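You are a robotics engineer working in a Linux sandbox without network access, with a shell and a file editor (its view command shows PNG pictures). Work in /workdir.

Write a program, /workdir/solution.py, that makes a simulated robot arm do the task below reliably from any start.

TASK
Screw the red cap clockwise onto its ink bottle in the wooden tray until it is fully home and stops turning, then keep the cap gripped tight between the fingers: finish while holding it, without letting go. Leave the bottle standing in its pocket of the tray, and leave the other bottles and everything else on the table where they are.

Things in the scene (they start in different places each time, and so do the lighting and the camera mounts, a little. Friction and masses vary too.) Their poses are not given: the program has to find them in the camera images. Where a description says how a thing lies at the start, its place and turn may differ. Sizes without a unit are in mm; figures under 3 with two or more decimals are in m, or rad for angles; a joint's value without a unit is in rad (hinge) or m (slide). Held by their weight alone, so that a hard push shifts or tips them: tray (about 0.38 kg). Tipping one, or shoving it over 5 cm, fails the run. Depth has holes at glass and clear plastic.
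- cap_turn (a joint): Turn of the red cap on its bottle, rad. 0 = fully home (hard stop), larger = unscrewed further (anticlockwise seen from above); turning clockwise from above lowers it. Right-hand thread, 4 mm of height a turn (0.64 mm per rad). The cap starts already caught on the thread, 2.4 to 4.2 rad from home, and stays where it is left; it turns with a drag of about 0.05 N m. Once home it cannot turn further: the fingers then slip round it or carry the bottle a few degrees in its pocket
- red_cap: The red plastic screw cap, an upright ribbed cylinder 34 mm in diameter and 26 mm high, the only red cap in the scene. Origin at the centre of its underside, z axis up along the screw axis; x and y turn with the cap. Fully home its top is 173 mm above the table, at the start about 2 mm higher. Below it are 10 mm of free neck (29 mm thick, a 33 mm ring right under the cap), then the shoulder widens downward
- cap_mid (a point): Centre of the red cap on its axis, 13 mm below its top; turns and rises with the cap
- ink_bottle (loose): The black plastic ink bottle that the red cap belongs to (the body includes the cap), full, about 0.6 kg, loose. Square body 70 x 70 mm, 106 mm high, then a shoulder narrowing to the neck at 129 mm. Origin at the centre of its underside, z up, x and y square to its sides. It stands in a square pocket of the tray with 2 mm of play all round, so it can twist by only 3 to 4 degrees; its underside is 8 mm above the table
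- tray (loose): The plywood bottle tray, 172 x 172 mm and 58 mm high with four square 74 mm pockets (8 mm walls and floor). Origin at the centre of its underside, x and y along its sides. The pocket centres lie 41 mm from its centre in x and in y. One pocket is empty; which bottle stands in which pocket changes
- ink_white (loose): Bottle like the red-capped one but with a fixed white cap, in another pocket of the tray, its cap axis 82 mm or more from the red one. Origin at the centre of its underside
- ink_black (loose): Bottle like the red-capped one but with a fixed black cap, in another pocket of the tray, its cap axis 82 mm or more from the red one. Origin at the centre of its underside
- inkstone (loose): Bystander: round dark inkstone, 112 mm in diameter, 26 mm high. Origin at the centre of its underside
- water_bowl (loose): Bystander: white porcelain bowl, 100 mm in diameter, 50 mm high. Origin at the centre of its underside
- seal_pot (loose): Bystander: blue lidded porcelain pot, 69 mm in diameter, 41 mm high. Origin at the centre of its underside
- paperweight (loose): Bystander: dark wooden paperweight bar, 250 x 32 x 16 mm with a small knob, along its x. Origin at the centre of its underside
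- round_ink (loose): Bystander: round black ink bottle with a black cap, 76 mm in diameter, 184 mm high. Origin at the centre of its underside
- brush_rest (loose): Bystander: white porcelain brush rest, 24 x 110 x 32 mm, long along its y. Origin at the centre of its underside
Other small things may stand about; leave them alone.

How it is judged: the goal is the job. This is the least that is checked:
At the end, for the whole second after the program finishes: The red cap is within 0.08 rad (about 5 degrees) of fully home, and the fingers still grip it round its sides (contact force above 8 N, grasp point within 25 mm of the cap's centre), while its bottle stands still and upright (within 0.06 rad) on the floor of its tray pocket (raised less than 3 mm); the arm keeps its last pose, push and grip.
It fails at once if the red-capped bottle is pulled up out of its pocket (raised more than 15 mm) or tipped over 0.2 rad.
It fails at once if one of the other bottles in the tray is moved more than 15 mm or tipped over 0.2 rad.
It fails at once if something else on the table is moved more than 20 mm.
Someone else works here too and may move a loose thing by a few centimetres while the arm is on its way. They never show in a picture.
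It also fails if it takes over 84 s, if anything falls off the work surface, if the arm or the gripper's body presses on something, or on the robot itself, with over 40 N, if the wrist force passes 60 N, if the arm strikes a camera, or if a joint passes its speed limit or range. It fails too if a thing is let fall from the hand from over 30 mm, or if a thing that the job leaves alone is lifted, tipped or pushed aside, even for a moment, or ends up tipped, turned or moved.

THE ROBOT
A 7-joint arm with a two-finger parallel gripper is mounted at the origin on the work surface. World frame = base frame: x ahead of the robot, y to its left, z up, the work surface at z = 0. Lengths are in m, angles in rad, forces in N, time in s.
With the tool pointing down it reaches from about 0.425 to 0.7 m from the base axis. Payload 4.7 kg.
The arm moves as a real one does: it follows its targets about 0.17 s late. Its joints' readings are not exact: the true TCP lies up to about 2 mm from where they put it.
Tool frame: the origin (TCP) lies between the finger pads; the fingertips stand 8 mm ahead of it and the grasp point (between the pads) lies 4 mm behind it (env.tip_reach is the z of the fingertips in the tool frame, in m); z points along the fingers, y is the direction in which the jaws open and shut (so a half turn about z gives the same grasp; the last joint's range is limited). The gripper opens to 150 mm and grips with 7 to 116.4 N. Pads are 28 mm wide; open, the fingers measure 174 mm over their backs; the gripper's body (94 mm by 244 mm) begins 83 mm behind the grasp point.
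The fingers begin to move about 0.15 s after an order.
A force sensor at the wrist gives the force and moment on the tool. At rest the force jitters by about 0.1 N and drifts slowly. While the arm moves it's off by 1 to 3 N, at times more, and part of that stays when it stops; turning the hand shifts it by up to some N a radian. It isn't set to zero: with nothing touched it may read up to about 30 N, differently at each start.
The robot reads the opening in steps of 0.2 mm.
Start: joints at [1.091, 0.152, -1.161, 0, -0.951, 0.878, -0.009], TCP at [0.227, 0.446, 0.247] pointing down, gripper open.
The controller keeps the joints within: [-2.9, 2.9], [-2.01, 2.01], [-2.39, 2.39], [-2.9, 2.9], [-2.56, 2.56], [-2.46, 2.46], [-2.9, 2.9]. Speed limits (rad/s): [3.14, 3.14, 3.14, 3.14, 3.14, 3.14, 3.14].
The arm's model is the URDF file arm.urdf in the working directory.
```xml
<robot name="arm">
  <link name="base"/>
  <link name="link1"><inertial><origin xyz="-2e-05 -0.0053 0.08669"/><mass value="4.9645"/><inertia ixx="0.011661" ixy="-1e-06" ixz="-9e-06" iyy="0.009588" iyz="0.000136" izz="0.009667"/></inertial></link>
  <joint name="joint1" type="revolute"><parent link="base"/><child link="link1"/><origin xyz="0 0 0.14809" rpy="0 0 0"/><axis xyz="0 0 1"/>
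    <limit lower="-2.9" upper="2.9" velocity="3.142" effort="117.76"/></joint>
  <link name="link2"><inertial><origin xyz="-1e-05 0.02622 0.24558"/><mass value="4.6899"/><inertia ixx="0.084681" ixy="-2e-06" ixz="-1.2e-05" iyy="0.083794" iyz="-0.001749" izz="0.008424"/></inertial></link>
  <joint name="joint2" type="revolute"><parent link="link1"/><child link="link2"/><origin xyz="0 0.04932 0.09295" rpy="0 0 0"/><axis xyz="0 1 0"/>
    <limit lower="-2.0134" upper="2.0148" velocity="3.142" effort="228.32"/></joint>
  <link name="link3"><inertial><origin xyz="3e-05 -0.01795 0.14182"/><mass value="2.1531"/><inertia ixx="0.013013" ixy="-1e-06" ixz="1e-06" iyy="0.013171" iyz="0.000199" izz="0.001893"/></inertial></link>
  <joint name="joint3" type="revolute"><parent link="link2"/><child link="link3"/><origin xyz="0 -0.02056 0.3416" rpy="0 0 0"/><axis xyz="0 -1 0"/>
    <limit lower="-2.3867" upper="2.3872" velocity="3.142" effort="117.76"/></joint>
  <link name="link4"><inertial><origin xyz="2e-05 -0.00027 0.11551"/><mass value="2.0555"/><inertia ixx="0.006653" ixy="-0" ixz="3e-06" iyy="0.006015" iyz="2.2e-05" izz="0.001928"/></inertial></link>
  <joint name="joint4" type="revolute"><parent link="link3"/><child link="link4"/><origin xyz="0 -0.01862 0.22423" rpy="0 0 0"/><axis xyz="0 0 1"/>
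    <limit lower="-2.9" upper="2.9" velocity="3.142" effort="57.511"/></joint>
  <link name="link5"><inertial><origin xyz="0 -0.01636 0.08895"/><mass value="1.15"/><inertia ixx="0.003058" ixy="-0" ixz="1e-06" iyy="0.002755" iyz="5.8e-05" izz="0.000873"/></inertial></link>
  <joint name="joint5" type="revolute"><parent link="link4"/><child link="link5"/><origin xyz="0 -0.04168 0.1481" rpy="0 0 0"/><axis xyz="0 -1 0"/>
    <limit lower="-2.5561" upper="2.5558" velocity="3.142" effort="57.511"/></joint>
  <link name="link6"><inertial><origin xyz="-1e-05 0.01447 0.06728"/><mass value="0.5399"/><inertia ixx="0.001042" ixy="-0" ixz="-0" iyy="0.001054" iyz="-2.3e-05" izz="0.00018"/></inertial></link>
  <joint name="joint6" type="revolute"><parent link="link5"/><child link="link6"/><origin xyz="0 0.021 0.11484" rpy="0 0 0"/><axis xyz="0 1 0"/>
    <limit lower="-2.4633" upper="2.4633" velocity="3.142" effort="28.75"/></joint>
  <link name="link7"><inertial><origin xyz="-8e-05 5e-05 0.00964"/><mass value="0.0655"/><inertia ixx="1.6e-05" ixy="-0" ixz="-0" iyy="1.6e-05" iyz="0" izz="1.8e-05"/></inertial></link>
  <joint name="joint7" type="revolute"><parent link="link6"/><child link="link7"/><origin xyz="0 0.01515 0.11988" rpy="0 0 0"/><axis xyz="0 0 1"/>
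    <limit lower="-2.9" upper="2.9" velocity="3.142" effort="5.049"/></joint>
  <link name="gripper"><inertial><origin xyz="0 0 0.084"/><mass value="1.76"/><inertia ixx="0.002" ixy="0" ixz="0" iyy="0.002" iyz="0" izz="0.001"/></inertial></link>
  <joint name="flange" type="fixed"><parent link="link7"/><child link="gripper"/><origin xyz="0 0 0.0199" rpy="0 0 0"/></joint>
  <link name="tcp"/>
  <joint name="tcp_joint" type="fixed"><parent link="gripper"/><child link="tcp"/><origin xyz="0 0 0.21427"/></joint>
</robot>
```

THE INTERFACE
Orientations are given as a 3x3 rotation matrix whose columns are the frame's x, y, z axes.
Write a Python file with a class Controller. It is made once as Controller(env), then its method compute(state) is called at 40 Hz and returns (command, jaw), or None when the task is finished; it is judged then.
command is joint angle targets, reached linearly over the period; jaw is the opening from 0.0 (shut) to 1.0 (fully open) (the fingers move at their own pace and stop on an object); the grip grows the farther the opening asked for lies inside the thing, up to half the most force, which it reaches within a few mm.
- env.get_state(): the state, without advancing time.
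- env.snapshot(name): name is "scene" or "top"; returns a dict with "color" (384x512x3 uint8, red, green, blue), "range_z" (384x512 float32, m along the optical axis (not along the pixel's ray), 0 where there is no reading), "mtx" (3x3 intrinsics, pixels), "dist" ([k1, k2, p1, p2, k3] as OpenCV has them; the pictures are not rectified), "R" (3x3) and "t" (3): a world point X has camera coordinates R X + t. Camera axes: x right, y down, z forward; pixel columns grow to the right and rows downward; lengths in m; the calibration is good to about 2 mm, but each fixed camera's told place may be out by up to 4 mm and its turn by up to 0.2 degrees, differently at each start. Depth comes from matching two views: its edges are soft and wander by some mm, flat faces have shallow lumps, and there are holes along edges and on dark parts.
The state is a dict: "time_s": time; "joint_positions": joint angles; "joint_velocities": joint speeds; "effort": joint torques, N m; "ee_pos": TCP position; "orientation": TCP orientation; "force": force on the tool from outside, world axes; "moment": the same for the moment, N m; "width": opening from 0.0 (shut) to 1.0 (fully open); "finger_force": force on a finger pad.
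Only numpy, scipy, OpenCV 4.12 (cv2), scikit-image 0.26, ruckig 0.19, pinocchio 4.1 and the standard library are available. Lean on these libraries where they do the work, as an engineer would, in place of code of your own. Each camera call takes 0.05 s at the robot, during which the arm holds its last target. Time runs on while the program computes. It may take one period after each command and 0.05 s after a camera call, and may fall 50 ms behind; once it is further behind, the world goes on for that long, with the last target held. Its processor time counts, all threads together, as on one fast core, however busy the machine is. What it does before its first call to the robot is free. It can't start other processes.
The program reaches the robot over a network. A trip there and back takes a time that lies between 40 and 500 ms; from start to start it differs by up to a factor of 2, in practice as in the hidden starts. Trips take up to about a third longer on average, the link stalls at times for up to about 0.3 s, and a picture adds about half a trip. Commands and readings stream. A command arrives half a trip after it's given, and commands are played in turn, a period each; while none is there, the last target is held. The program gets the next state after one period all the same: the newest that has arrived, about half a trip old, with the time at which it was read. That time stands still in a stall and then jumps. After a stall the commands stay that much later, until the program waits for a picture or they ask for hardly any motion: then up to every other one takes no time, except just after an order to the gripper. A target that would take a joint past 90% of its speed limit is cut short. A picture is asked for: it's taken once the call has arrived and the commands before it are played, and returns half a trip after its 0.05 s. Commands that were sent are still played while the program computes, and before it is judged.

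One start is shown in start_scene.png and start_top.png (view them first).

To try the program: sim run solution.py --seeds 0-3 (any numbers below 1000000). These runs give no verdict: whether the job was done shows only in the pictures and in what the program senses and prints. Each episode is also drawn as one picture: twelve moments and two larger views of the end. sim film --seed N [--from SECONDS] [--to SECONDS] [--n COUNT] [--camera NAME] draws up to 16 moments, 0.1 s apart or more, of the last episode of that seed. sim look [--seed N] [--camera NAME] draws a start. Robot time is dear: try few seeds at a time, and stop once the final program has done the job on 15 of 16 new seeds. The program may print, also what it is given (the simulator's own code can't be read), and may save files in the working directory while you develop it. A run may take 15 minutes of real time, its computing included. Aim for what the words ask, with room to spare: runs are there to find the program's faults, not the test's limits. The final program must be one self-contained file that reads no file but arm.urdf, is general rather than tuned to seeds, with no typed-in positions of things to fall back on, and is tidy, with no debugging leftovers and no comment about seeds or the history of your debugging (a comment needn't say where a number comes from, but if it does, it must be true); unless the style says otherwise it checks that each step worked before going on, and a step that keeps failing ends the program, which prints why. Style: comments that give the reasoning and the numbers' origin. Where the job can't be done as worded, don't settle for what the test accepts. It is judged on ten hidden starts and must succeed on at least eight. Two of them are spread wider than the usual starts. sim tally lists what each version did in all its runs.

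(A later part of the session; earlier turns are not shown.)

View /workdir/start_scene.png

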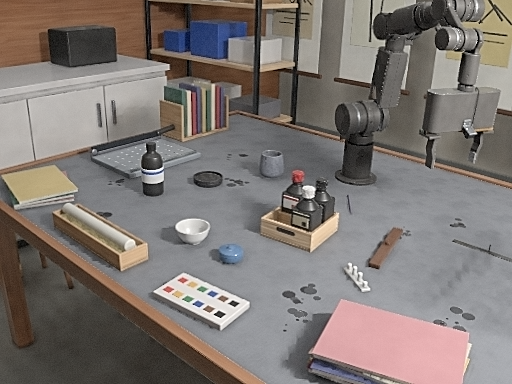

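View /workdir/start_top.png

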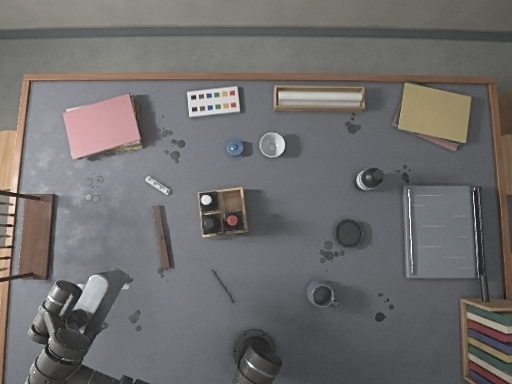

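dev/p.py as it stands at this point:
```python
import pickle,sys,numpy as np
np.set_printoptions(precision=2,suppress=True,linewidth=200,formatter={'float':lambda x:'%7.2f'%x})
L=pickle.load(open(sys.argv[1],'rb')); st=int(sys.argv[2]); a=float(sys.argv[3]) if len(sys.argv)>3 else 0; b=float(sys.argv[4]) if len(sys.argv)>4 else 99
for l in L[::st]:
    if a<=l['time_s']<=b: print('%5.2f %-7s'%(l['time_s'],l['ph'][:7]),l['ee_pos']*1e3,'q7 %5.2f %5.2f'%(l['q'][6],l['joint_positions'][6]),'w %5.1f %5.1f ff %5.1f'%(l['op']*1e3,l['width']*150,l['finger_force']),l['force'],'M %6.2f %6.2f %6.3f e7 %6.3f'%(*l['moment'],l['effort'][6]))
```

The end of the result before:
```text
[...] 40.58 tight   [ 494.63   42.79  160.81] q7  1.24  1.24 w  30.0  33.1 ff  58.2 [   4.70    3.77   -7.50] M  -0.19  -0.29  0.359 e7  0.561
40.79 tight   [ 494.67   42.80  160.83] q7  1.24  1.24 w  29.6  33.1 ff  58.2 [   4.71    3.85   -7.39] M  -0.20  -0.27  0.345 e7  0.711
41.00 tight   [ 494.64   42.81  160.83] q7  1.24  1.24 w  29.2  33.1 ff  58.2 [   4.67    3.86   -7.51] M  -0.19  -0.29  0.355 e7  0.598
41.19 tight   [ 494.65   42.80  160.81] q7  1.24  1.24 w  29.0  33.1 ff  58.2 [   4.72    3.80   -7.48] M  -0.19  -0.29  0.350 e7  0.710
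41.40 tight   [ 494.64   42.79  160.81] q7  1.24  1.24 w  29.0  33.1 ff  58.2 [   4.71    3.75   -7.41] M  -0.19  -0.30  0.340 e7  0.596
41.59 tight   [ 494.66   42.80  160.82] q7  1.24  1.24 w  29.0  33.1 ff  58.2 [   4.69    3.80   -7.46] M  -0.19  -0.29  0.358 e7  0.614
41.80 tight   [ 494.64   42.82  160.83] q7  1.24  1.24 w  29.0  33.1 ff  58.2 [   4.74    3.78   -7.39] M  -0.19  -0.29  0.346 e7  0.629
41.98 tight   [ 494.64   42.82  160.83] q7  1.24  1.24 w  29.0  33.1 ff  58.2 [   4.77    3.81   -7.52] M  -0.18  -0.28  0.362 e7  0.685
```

View /workdir/pics/film_6_0.png

```bash
cd /workdir; cp dev/log.pkl dev/log_exp1.pkl; python - <<'E'
import pickle,numpy as np
np.set_printoptions(precision=1,suppress=True,linewidth=200,formatter={'float':lambda x:'%6.1f'%x})
L=pickle.load(open('dev/log.pkl','rb'))
q0=[l for l in L if l['ph']=='touch0'][0]['q']
for l in L[::4]:
    if 13.5<l['time_s']<17.6 or 19.9<l['time_s']<21.2: print('%5.2f'%l['time_s'],(l['q']-q0)[:6]*1e3,(l['joint_positions']-q0)[:6]*1e3,l['effort'][:6],l['ee_pos']*1e3)
E
python dev/p.py dev/log.pkl 1 13.7 14.1;python dev/p.py dev/log.pkl 1 20.05 20.5; python dev/p.py dev/log.pkl 2 36.5 38.4
```

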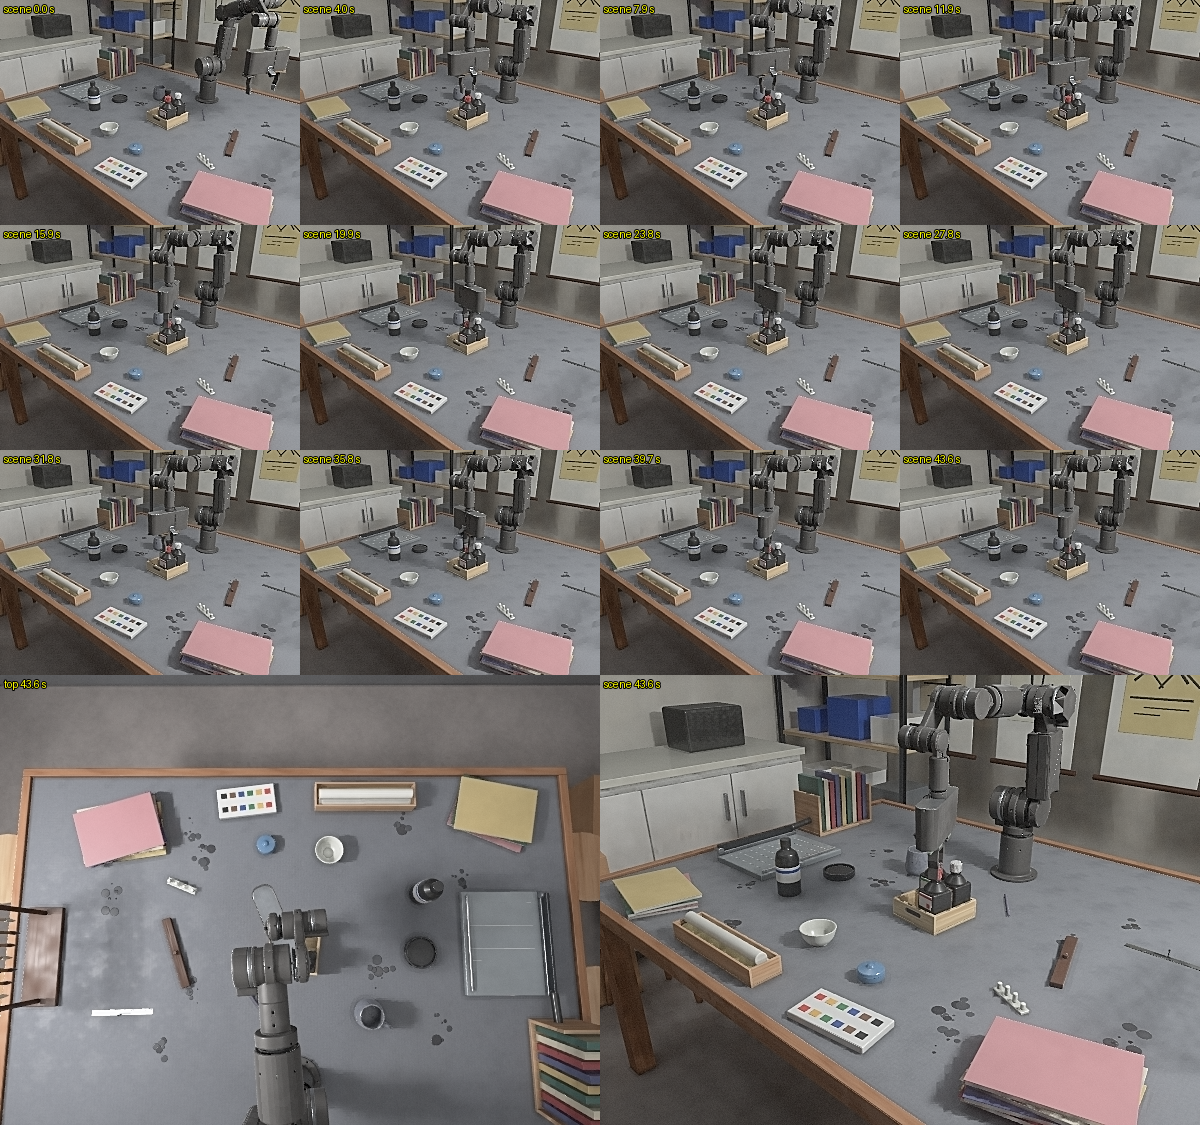

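```text
13.58 [   0.0    0.0    0.0    0.0    0.0    0.0] [  -0.6    0.1    0.0    0.7    0.0    0.0] [  -4.0  -18.5   15.1   -1.5    4.5   -1.1] [ 497.7   44.9  163.0]
13.69 [   0.0    0.0    0.0    0.0    0.0    0.0] [  -0.7    0.1    0.0    0.7    0.0   -0.0] [  -3.9  -18.4   15.2   -1.3    4.7   -1.1] [ 497.7   44.8  163.0]
13.79 [   0.0    0.0    0.0    0.0    0.0    0.0] [  -0.7    0.1    0.0    0.7    0.0   -0.0] [  -3.9  -18.5   15.2   -1.5    4.6   -1.0] [ 497.7   44.8  163.0]
13.88 [   0.0    0.0    0.0    0.0    0.0    0.0] [  -0.6    0.1    0.0    0.7   -0.0    0.2] [  -3.9  -18.5   15.1   -1.4    4.7   -1.2] [ 497.6   44.8  163.0]
13.97 [   0.0    0.0    0.0    0.0    0.0    0.0] [  -0.5    0.1   -0.0    0.7   -0.0    1.2] [  -4.0  -18.3   15.1   -1.3    4.6   -1.3] [ 497.2   44.9  162.9]
14.10 [   0.0    0.0    0.0    0.0    0.0    0.0] [  -0.6    0.1   -0.0    0.7   -0.1    2.7] [  -4.0  -18.4   15.0   -1.4    4.6   -1.0] [ 496.7   44.8  163.0]
14.20 [   0.0    0.0    0.0    0.0    0.0    0.0] [  -0.5    0.1   -0.0    0.7   -0.1    4.0] [  -3.8  -18.4   15.2   -1.5    4.6   -1.1] [ 496.2   44.8  163.0]
14.29 [   0.0    0.0    0.0    0.0    0.0    0.0] [  -0.5    0.1   -0.0    0.7   -0.0    5.1] [  -4.1  -18.5   15.2   -1.5    4.5   -1.1] [ 495.8   44.8  163.0]
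14.38 [   0.0    0.0    0.0    0.0    0.0    0.0] [  -0.5    0.1   -0.0    0.8   -0.0    6.2] [  -3.8  -18.5   15.1   -1.4    4.6   -1.0] [ 495.5   44.8  163.0]
14.50 [   0.0    0.0    0.0    0.0    0.0    0.0] [  -0.5    0.0   -0.0    0.7    0.0    6.1] [  -4.0  -18.5   15.0   -1.5    4.5   -1.1] [ 495.5   44.7  163.0]
14.58 [   0.0    0.0    0.0    0.0    0.0    0.0] [  -0.5    0.1   -0.0    0.6   -0.0    6.1] [  -3.9  -18.4   15.1   -1.3    4.5   -1.1] [ 495.5   44.7  163.0]
14.69 [   0.0    0.0    0.0    0.0    0.0    0.0] [  -0.5    0.1    0.0    0.6    0.1    6.1] [  -4.0  -18.5   15.1   -1.4    4.6   -1.0] [ 495.5   44.7  163.0]
14.79 [   0.0   -0.0   -0.0    0.0   -0.0   -0.0] [  -0.5    0.1    0.0    0.7    0.0    6.1] [  -4.0  -18.5   15.2   -1.5    4.6   -1.0] [ 495.5   44.7  162.9]
14.90 [   0.0   -0.0   -0.0    0.0   -0.0   -0.0] [  -0.5    0.1    0.0    0.7    0.0    6.1] [  -4.0  -18.3   15.1   -1.4    4.6   -1.1] [ 495.5   44.7  163.0]
15.00 [   0.0   -0.1   -0.1    0.0   -0.0   -0.1] [  -0.5    0.1    0.1    0.7    0.0    6.1] [  -3.9  -18.3   15.0   -1.4    4.7   -1.1] [ 495.5   44.7  163.0]
15.10 [   0.1   -0.3   -0.3    0.0   -0.1   -0.1] [  -0.4    0.1   -0.0    0.7    0.0    6.1] [  -3.9  -18.4   15.0   -1.4    4.6   -1.1] [ 495.5   44.8  163.0]
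15.19 [   0.2   -0.7   -0.7    0.0   -0.3   -0.3] [  -0.5    0.0    0.0    0.7   -0.1    5.5] [  -3.9  -18.5   15.0   -1.6    4.5   -1.2] [ 495.7   44.8  163.0]
15.30 [   0.4   -1.1   -1.2    0.0   -0.4   -0.5] [  -0.5    0.1    0.1    0.6   -0.0    3.1] [  -3.5  -18.8   15.0   -1.6    4.6   -1.1] [ 496.6   44.8  163.0]
15.38 [   0.5   -1.7   -1.7    0.0   -0.6   -0.7] [  -0.5    0.1    0.0    0.7    0.0    2.4] [  -3.4  -19.3   14.6   -1.7    4.6   -1.1] [ 496.9   44.9  163.0]
15.49 [   0.7   -2.2   -2.3    0.0   -0.8   -1.0] [  -0.5    0.1    0.0    0.7    0.0    2.2] [  -3.1  -20.3   14.1   -1.7    4.5   -1.2] [ 496.9   44.8  162.9]
15.58 [   0.9   -2.8   -2.9    0.0   -1.0   -1.2] [  -0.5    0.1    0.0    0.7    0.0    2.1] [  -2.9  -21.6   14.3   -1.6    4.3   -1.2] [ 497.0   44.8  163.0]
15.68 [   1.0   -3.3   -3.5    0.0   -1.3   -1.4] [  -0.5    0.2   -1.0    0.7    0.1    1.9] [  -2.7  -22.9   15.4   -1.7    4.2   -1.2] [ 496.6   44.8  162.5]
15.79 [   1.2   -3.8   -4.0    0.0   -1.5   -1.6] [  -0.5    0.1   -1.7    0.7   -0.0    1.8] [  -2.5  -25.0   15.0   -1.6    3.9   -1.3] [ 496.3   44.8  162.2]
15.89 [   1.3   -4.3   -4.5    0.0   -1.6   -1.8] [  -0.5    0.1   -2.2    0.7   -0.0    1.9] [  -2.1  -26.7   15.1   -1.7    3.8   -1.4] [ 496.1   44.8  162.0]
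16.00 [   1.4   -4.6   -4.8    0.0   -1.7   -2.0] [  -0.5    0.0   -2.9    0.7    0.1    1.8] [  -1.8  -28.6   15.1   -1.6    3.7   -1.3] [ 495.9   44.8  161.7]
16.10 [   1.5   -4.7   -5.0    0.0   -1.8   -2.0] [  -0.5    0.1   -3.4    0.6    0.1    0.8] [  -1.6  -30.3   15.1   -1.8    3.4   -1.1] [ 496.0   44.8  161.4]
16.19 [   1.5   -4.8   -5.1    0.0   -1.8   -2.1] [  -0.5    0.1   -3.8    0.6    0.0    0.5] [  -1.3  -31.6   15.1   -1.7    3.5   -1.1] [ 495.9   44.8  161.2]
16.30 [   1.5   -4.8   -5.1    0.0   -1.8   -2.1] [  -0.5    0.1   -4.3    0.7    0.0    0.3] [  -1.2  -32.7   15.1   -1.7    3.1   -1.1] [ 495.8   44.8  161.0]
16.40 [   1.5   -4.8   -5.1    0.0   -1.8   -2.1] [  -0.5    0.1   -4.7    0.7    0.0    0.1] [  -1.1  -33.6   15.1   -1.7    3.1   -1.1] [ 495.7   44.8  160.9]
16.50 [   1.5   -4.8   -5.1    0.0   -1.8   -2.1] [  -0.5    0.0   -4.9    0.6    0.1    0.1] [  -1.0  -33.9   15.1   -1.7    3.0   -1.1] [ 495.6   44.7  160.8]
16.60 [   1.5   -4.8   -5.1    0.0   -1.8   -2.1] [  -0.5    0.0   -5.0    0.7    0.0   -0.0] [  -0.6  -36.2   15.1   -1.7    2.8   -1.1] [ 495.6   44.7  160.7]
16.69 [   1.5   -4.8   -5.1    0.0   -1.8   -2.1] [  -0.5    0.1   -5.1    0.7    0.0   -0.7] [   0.6  -41.9   15.0   -1.8    2.3   -1.0] [ 495.8   44.8  160.7]
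16.79 [   1.5   -4.8   -5.1    0.0   -1.8   -2.1] [  -0.5   -0.2   -5.2    0.7    0.0   -1.4] [   1.8  -44.0   15.2   -2.0    1.8   -1.1] [ 496.0   44.8  160.8]
16.89 [   1.5   -4.8   -5.1    0.0   -1.8   -2.1] [  -0.5   -1.9   -5.0    0.6    0.0   -1.3] [   3.0  -42.4   15.2   -2.2    1.0   -1.2] [ 496.2   44.8  161.7]
16.99 [   1.5   -4.8   -5.1    0.0   -1.8   -2.1] [  -0.5   -3.2   -5.0    0.7    0.1   -1.4] [   4.3  -42.6   15.2   -2.3    0.4   -1.4] [ 496.3   44.8  162.3]
17.09 [   1.5   -4.8   -5.1    0.0   -1.8   -2.1] [  -0.4   -3.9   -5.0    0.6   -0.1   -1.5] [   4.3  -42.7   15.2   -2.3   -0.1   -1.1] [ 496.4   44.8  162.7]
17.19 [   1.5   -4.8   -5.1    0.0   -1.8   -2.1] [   0.3   -4.4   -5.0    0.7   -0.6   -3.1] [   3.8  -42.5   15.3   -2.5    0.1   -1.1] [ 496.7   45.2  162.9]
17.29 [   1.5   -4.8   -5.1    0.0   -1.8   -2.1] [   0.8   -4.5   -5.0    0.7   -1.3   -3.1] [   3.9  -42.8   15.1   -2.6    0.2   -1.1] [ 496.4   45.5  162.9]
17.40 [   1.5   -4.8   -5.1    0.0   -1.8   -2.1] [   1.1   -4.7   -5.0    0.6   -1.5   -3.1] [   3.8  -42.7   15.2   -2.7    0.1   -1.0] [ 496.3   45.6  163.0]
17.49 [   1.5   -4.8   -5.1    0.0   -1.8   -2.1] [   1.3   -4.7   -5.0    0.7   -1.6   -3.0] [   3.9  -42.6   15.2   -2.9    0.2   -1.1] [ 496.2   45.7  163.0]
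17.59 [   1.5   -4.8   -5.1    0.0   -1.8   -2.1] [   1.4   -4.7   -5.1    0.7   -1.7   -3.0] [   3.9  -42.7   15.1   -3.0    0.1   -1.1] [ 496.2   45.7  162.9]
20.00 [   1.5   -4.8   -5.1    0.0   -1.8   -2.1] [   1.4   -4.7   -5.1    0.7   -1.8   -3.0] [   4.0  -42.8   15.2   -4.2    0.1   -1.1] [ 496.1   45.7  163.0]
20.10 [   1.5   -4.8   -5.1    0.0   -1.8   -2.1] [   1.4   -4.7   -5.1    0.7   -1.8   -3.1] [   4.0  -42.8   15.1   -4.1    0.3   -1.0] [ 496.1   45.7  162.9]
20.19 [   1.5   -4.8   -5.1    0.0   -1.8   -2.1] [   1.4   -4.8   -5.0    0.0   -1.8   -3.0] [   4.0  -42.7   15.2   -3.3    0.2   -1.2] [ 496.2   45.4  163.0]
20.29 [   1.5   -4.8   -5.1    0.0   -1.8   -2.1] [   1.3   -4.7   -5.1   -0.6   -1.9   -3.0] [   4.0  -42.8   15.2   -3.2    0.2   -1.1] [ 496.1   45.2  163.0]
20.38 [   1.5   -4.8   -5.1    0.0   -1.8   -2.1] [   1.1   -4.8   -5.1   -1.0   -1.9   -2.6] [   4.0  -42.8   15.1   -2.9    0.1   -1.0] [ 496.0   44.8  163.0]
20.49 [   1.5   -4.8   -5.1    0.0   -1.8   -2.1] [   1.0   -4.8   -5.0   -1.3   -1.9   -2.2] [   4.0  -42.8   15.2   -2.7    0.2   -1.0] [ 495.9   44.6  163.0]
20.60 [   1.5   -4.8   -5.1    0.0   -1.8   -2.1] [   1.0   -4.8   -4.9   -1.5   -1.8   -1.7] [   3.9  -42.7   15.1   -2.5    0.1   -1.1] [ 495.8   44.5  163.1]
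20.70 [   1.5   -4.8   -5.1    0.0   -1.8   -2.1] [   1.0   -4.9   -4.9   -1.7   -1.9   -1.3] [   3.9  -42.7   15.3   -2.5    0.2   -1.1] [ 495.7   44.5  163.1]
20.80 [   1.5   -4.8   -5.1    0.0   -1.8   -2.1] [   1.0   -4.9   -4.9   -1.6   -1.8   -1.1] [   4.0  -42.7   15.3   -2.3    0.1   -1.0] [ 495.6   44.5  163.1]
20.89 [   1.5   -4.8   -5.1    0.0   -1.8   -2.1] [   1.4   -4.7   -5.1   -1.4   -1.9   -1.6] [   3.9  -42.7   15.1   -2.4    0.2   -1.0] [ 495.7   44.8  163.0]
20.98 [   1.5   -4.8   -5.1    0.0   -1.8   -2.1] [   1.4   -4.7   -5.1   -1.4   -1.9   -1.9] [   3.9  -42.8   15.2   -2.4    0.2   -1.0] [ 495.8   44.8  162.9]
21.09 [   1.5   -4.8   -5.1    0.0   -1.8   -2.1] [   1.4   -4.8   -5.0   -1.4   -1.8   -2.0] [   4.0  -42.7   15.1   -2.5    0.1   -1.0] [ 495.9   44.8  163.0]
21.19 [   1.5   -4.8   -5.1    0.0   -1.8   -2.1] [   1.3   -4.8   -5.0   -1.4   -1.8   -1.9] [   3.9  -42.8   15.2   -2.4    0.3   -1.1] [ 495.8   44.7  163.0]
13.72 touch0  [ 497.67   44.84  162.97] q7 -1.18 -1.18 w  36.0  39.6 ff   0.0 [   3.68    7.85   -9.04] M   0.36  -0.05  0.072 e7 -0.079
13.75 touch0  [ 497.70   44.81  162.98] q7 -1.18 -1.18 w  35.8  39.3 ff   0.0 [   3.72    7.90   -9.03] M   0.34  -0.04  0.078 e7 -0.175
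13.77 touch0  [ 497.65   44.84  162.93] q7 -1.18 -1.18 w  35.6  39.3 ff   0.0 [   3.77    7.93   -8.98] M   0.34  -0.04  0.083 e7 -0.206
13.79 touch0  [ 497.70   44.83  162.97] q7 -1.18 -1.18 w  35.4  39.0 ff   0.0 [   3.73    7.89   -9.08] M   0.35  -0.05  0.082 e7 -0.251
13.82 touch0  [ 497.67   44.82  162.97] q7 -1.18 -1.18 w  35.2  38.8 ff   0.0 [   3.80    7.91   -9.01] M   0.35  -0.03  0.078 e7 -0.148
13.85 touch0  [ 497.65   44.85  162.95] q7 -1.18 -1.18 w  35.0  38.5 ff   0.0 [   3.81    7.91   -9.06] M   0.35  -0.05  0.078 e7 -0.156
13.88 touch0  [ 497.64   44.83  162.97] q7 -1.18 -1.18 w  34.8  38.4 ff   0.2 [   3.52    8.13   -8.93] M   0.39   0.03  0.075 e7 -0.099
13.88 touch0  [ 497.61   44.84  162.96] q7 -1.18 -1.18 w  34.6  38.4 ff   0.1 [   3.37    8.07   -9.05] M   0.41   0.00  0.079 e7 -0.109
13.91 touch0  [ 497.52   44.87  162.96] q7 -1.18 -1.18 w  34.4  38.1 ff   0.1 [   3.41    8.19   -8.96] M   0.41   0.00  0.066 e7 -0.154
13.93 touch0  [ 497.40   44.86  162.96] q7 -1.18 -1.18 w  34.2  37.9 ff   0.2 [   3.34    8.42   -8.94] M   0.45   0.03  0.061 e7 -0.186
13.95 touch0  [ 497.36   44.85  162.94] q7 -1.18 -1.18 w  34.0  37.8 ff   0.2 [   3.15    8.46   -9.00] M   0.46   0.02  0.062 e7 -0.142
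13.97 touch0  [ 497.23   44.88  162.94] q7 -1.18 -1.18 w  56.0  37.6 ff   0.2 [   3.09    8.30   -8.69] M   0.44   0.01  0.062 e7 -0.094
14.02 touch0  [ 497.05   44.83  162.94] q7 -1.18 -1.18 w  56.0  37.2 ff   0.2 [   3.32    8.43   -9.05] M   0.46   0.02  0.068 e7 -0.215
14.04 touch0  [ 496.94   44.84  162.94] q7 -1.18 -1.18 w  56.0  37.0 ff   0.2 [   3.38    8.58   -9.17] M   0.45   0.02  0.077 e7 -0.240
14.07 touch0  [ 496.78   44.85  162.95] q7 -1.18 -1.18 w  56.0  36.7 ff   0.3 [   3.51    8.70   -9.01] M   0.48   0.02  0.071 e7 -0.204
14.10 touch0  [ 496.67   44.83  162.95] q7 -1.18 -1.18 w  56.0  36.6 ff   0.2 [   3.30    8.59   -8.90] M   0.46   0.03  0.080 e7 -0.214
20.05 touch1  [ 496.14   45.72  162.97] q7 -2.75 -2.75 w  38.0  41.5 ff   0.0 [   2.43    6.45   -9.59] M   0.16  -0.04  0.020 e7  0.041
20.07 touch1  [ 496.13   45.74  162.95] q7 -2.75 -2.75 w  37.8  41.4 ff   0.0 [   2.49    6.50   -9.51] M   0.16  -0.04 -0.003 e7  0.048
20.10 touch1  [ 496.14   45.74  162.93] q7 -2.75 -2.75 w  37.6  41.1 ff   0.0 [   2.43    6.45   -9.49] M   0.16  -0.05  0.013 e7  0.013
20.12 touch1  [ 496.16   45.72  162.97] q7 -2.75 -2.75 w  37.4  40.9 ff   0.0 [   2.43    6.47   -9.50] M   0.16  -0.05  0.005 e7 -0.017
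20.15 touch1  [ 496.12   45.72  162.94] q7 -2.75 -2.75 w  37.2  40.8 ff   0.2 [   2.56    6.52   -9.29] M   0.11  -0.04  0.024 e7  0.042
20.18 touch1  [ 496.13   45.55  162.95] q7 -2.75 -2.75 w  37.0  40.5 ff   0.0 [   2.42    6.18   -9.36] M   0.14  -0.03  0.023 e7  0.086
20.19 touch1  [ 496.17   45.43  162.98] q7 -2.75 -2.75 w  36.8  40.5 ff   0.0 [   2.49    6.47   -9.37] M   0.15  -0.04  0.030 e7  0.086
20.21 touch1  [ 496.15   45.35  162.94] q7 -2.75 -2.75 w  36.6  40.3 ff   0.0 [   2.40    6.31   -9.38] M   0.14  -0.07  0.024 e7  0.012
20.23 touch1  [ 496.18   45.29  162.96] q7 -2.75 -2.75 w  36.4  40.2 ff   0.0 [   2.53    6.26   -9.55] M   0.13  -0.06  0.026 e7 -0.011
20.27 touch1  [ 496.16   45.24  162.98] q7 -2.75 -2.75 w  36.2  39.9 ff   0.3 [   2.46    5.87   -9.40] M   0.00  -0.03  0.022 e7  0.008
20.29 touch1  [ 496.13   45.15  162.96] q7 -2.75 -2.75 w  36.0  39.6 ff   0.3 [   2.26    5.91   -9.31] M   0.02   0.00  0.019 e7  0.076
20.32 touch1  [ 496.10   45.03  162.96] q7 -2.75 -2.75 w  35.8  39.4 ff   0.3 [   2.35    5.97   -9.26] M   0.03   0.00  0.022 e7  0.037
20.35 touch1  [ 496.10   44.92  162.98] q7 -2.75 -2.75 w  35.6  39.1 ff   0.3 [   2.26    5.64   -9.35] M  -0.02   0.01  0.003 e7 -0.056
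20.36 touch1  [ 496.05   44.89  162.95] q7 -2.75 -2.75 w  35.4  39.1 ff   0.4 [   2.15    5.51   -9.39] M  -0.02   0.00  0.022 e7  0.050
20.38 touch1  [ 496.01   44.84  162.97] q7 -2.75 -2.75 w  56.0  39.0 ff   0.5 [   2.33    5.35   -9.23] M  -0.10  -0.02  0.023 e7  0.099
20.43 touch1  [ 495.96   44.78  162.97] q7 -2.75 -2.75 w  56.0  38.5 ff   0.6 [   2.38    5.22   -9.29] M  -0.12  -0.01  0.021 e7 -0.014
20.45 touch1  [ 495.96   44.70  162.98] q7 -2.75 -2.75 w  56.0  38.4 ff   0.6 [   2.37    5.13   -9.10] M  -0.16  -0.02  0.020 e7  0.001
20.47 touch1  [ 495.94   44.69  162.99] q7 -2.75 -2.75 w  56.0  38.2 ff   0.7 [   2.39    4.98   -8.99] M  -0.16   0.00  0.037 e7  0.021
20.49 touch1  [ 495.92   44.65  163.03] q7 -2.75 -2.75 w  56.0  38.1 ff   0.7 [   2.35    5.07   -9.01] M  -0.17  -0.01  0.019 e7  0.007
36.50 turn    [ 494.38   43.06  160.84] q7  0.90  0.64 w  33.5  33.7 ff   9.9 [   5.10    6.75  -10.22] M   0.52  -0.31  0.046 e7  0.235
36.55 turn    [ 494.41   43.08  160.84] q7  0.92  0.66 w  33.5  33.7 ff   9.9 [   5.45    6.55   -9.93] M   0.51  -0.32  0.044 e7  0.355
36.59 turn    [ 494.39   43.08  160.83] q7  0.94  0.68 w  33.5  33.7 ff   9.9 [   4.88    7.19  -10.00] M   0.49  -0.30  0.038 e7  0.307
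36.64 turn    [ 494.40   42.93  160.82] q7  0.96  0.70 w  33.5  33.7 ff   9.9 [   4.95    5.46  -10.39] M   0.19  -0.33  0.221 e7  0.494
36.70 turn    [ 494.59   42.80  160.80] q7  0.98  0.72 w  33.5  33.7 ff   9.9 [   4.80    4.99  -10.24] M   0.01  -0.35  0.300 e7  0.559
36.75 turn    [ 494.86   42.58  160.79] q7  1.00  0.74 w  33.5  33.7 ff   9.9 [   4.68    4.74  -10.65] M  -0.03  -0.35  0.325 e7  0.621
36.80 turn    [ 495.10   42.50  160.81] q7  1.02  0.76 w  33.5  33.7 ff   9.9 [   5.23    4.08  -10.17] M  -0.23  -0.35  0.314 e7  0.531
36.85 turn    [ 495.37   42.28  160.82] q7  1.04  0.78 w  33.5  33.7 ff   9.9 [   4.98    3.88   -9.33] M  -0.18  -0.37  0.331 e7  0.555
36.89 turn    [ 495.52   42.10  160.83] q7  1.06  0.80 w  33.5  33.7 ff   9.9 [   5.47    4.08  -10.03] M  -0.18  -0.34  0.196 e7  0.458
36.94 turn    [ 495.52   42.11  160.85] q7  1.08  0.82 w  33.5  33.7 ff   9.9 [   5.31    4.26   -9.62] M  -0.17  -0.30  0.306 e7  0.496
37.00 turn    [ 495.52   42.07  160.85] q7  1.10  0.84 w  33.5  33.7 ff   9.9 [   5.19    3.93   -9.42] M  -0.22  -0.31  0.348 e7  0.666
37.05 turn    [ 495.50   42.07  160.86] q7  1.12  0.86 w  33.5  33.7 ff   9.9 [   5.31    3.44   -9.59] M  -0.14  -0.28  0.185 e7  0.497
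37.08 turn    [ 495.49   42.04  160.85] q7  1.14  0.87 w  33.5  33.7 ff   9.9 [   4.68    3.81   -9.27] M  -0.13  -0.25  0.160 e7  0.410
37.14 turn    [ 495.47   42.02  160.86] q7  1.16  0.90 w  33.5  33.7 ff   9.9 [   4.69    3.92   -9.29] M  -0.18  -0.26  0.306 e7  0.599
37.20 turn    [ 495.43   42.01  160.88] q7  1.18  0.92 w  33.5  33.7 ff   9.9 [   4.99    3.27   -9.29] M  -0.18  -0.26  0.227 e7  0.432
37.23 turn    [ 495.41   42.03  160.85] q7  1.20  0.93 w  33.5  33.7 ff   9.9 [   4.76    3.83   -9.13] M  -0.18  -0.26  0.293 e7  0.568
37.29 turn    [ 495.34   42.06  160.85] q7  1.22  0.96 w  33.5  33.7 ff   9.9 [   4.79    4.01   -9.54] M  -0.14  -0.27  0.330 e7  0.593
37.34 turn    [ 495.28   42.07  160.86] q7  1.24  0.98 w  33.5  33.7 ff   9.9 [   4.90    4.58   -8.98] M  -0.08  -0.27  0.292 e7  0.598
37.39 hold    [ 495.24   42.10  160.90] q7  1.24  1.00 w  33.5  33.7 ff   9.9 [   4.87    3.97   -9.22] M  -0.08  -0.26  0.217 e7  0.456
37.45 hold    [ 495.15   42.17  160.85] q7  1.24  1.02 w  33.5  33.7 ff   9.9 [   4.77    4.19   -9.51] M  -0.09  -0.27  0.313 e7  0.514
37.50 hold    [ 495.09   42.19  160.85] q7  1.24  1.04 w  33.5  33.7 ff   9.9 [   4.82    3.85   -9.56] M  -0.07  -0.26  0.272 e7  0.503
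37.55 hold    [ 495.04   42.23  160.85] q7  1.24  1.06 w  33.5  33.7 ff   9.9 [   4.61    3.86   -9.93] M  -0.07  -0.26  0.235 e7  0.394
37.60 hold    [ 494.86   42.49  160.83] q7  1.24  1.08 w  33.5  33.7 ff   9.9 [   4.40    4.36   -9.91] M  -0.12  -0.28  0.263 e7  0.560
37.65 hold    [ 494.74   42.69  160.90] q7  1.24  1.10 w  33.5  33.7 ff   9.9 [   3.95    4.56   -9.22] M   0.07  -0.27  0.293 e7  0.565
37.69 hold    [ 494.70   42.77  160.87] q7  1.24  1.12 w  33.5  33.7 ff   9.9 [   4.27    4.77   -9.41] M   0.10  -0.25  0.203 e7  0.463
37.75 hold    [ 494.67   42.73  160.85] q7  1.24  1.14 w  33.5  33.7 ff   9.9 [   4.43    4.66   -9.12] M   0.06  -0.26  0.236 e7  0.528
37.80 hold    [ 494.69   42.70  160.87] q7  1.24  1.16 w  33.5  33.7 ff   9.9 [   4.20    5.14   -9.22] M   0.08  -0.24  0.140 e7  0.433
37.85 hold    [ 494.63   42.73  160.85] q7  1.24  1.18 w  33.5  33.7 ff   9.9 [   4.01    4.83   -9.04] M   0.10  -0.24  0.206 e7  0.416
37.89 hold    [ 494.66   42.74  160.87] q7  1.24  1.20 w  33.5  33.7 ff   9.9 [   4.25    4.98   -8.93] M   0.11  -0.24  0.277 e7  0.600
37.94 hold    [ 494.66   42.71  160.86] q7  1.24  1.21 w  33.5  33.7 ff   9.9 [   4.48    4.94   -9.02] M   0.11  -0.26  0.321 e7  0.622
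38.00 hold    [ 494.61   42.75  160.82] q7  1.24  1.22 w  33.5  33.7 ff   9.9 [   4.53    5.46   -9.66] M   0.11  -0.25  0.141 e7  0.417
38.03 hold    [ 494.61   42.75  160.83] q7  1.24  1.23 w  33.5  33.7 ff   9.9 [   4.05    5.38   -9.45] M   0.13  -0.25  0.258 e7  0.484
38.10 hold    [ 494.64   42.75  160.86] q7  1.24  1.23 w  33.5  33.7 ff   9.9 [   4.34    5.22   -9.20] M   0.14  -0.23  0.192 e7  0.495
38.15 hold    [ 494.64   42.73  160.85] q7  1.24  1.24 w  33.5  33.7 ff   9.9 [   4.28    4.99   -9.57] M   0.09  -0.25  0.216 e7  0.439
38.19 hold    [ 494.61   42.74  160.82] q7  1.24  1.24 w  33.5  33.7 ff   9.9 [   4.60    4.88   -8.26] M   0.10  -0.27  0.243 e7  0.670
38.25 hold    [ 494.61   42.74  160.83] q7  1.24  1.24 w  33.5  33.7 ff   9.9 [   4.63    4.72   -7.53] M   0.07  -0.31  0.274 e7  0.634
38.30 hold    [ 494.61   42.72  160.82] q7  1.24  1.24 w  33.5  33.7 ff   9.9 [   4.86    4.90   -7.63] M   0.08  -0.32  0.284 e7  0.437
38.35 hold    [ 494.61   42.70  160.80] q7  1.24  1.24 w  33.5  33.7 ff   9.9 [   4.86    4.86   -7.50] M   0.09  -0.32  0.279 e7  0.593
38.39 hold    [ 494.61   42.75  160.83] q7  1.24  1.24 w  33.5  33.7 ff   9.9 [   4.87    4.80   -7.45] M   0.08  -0.33  0.293 e7  0.439
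```

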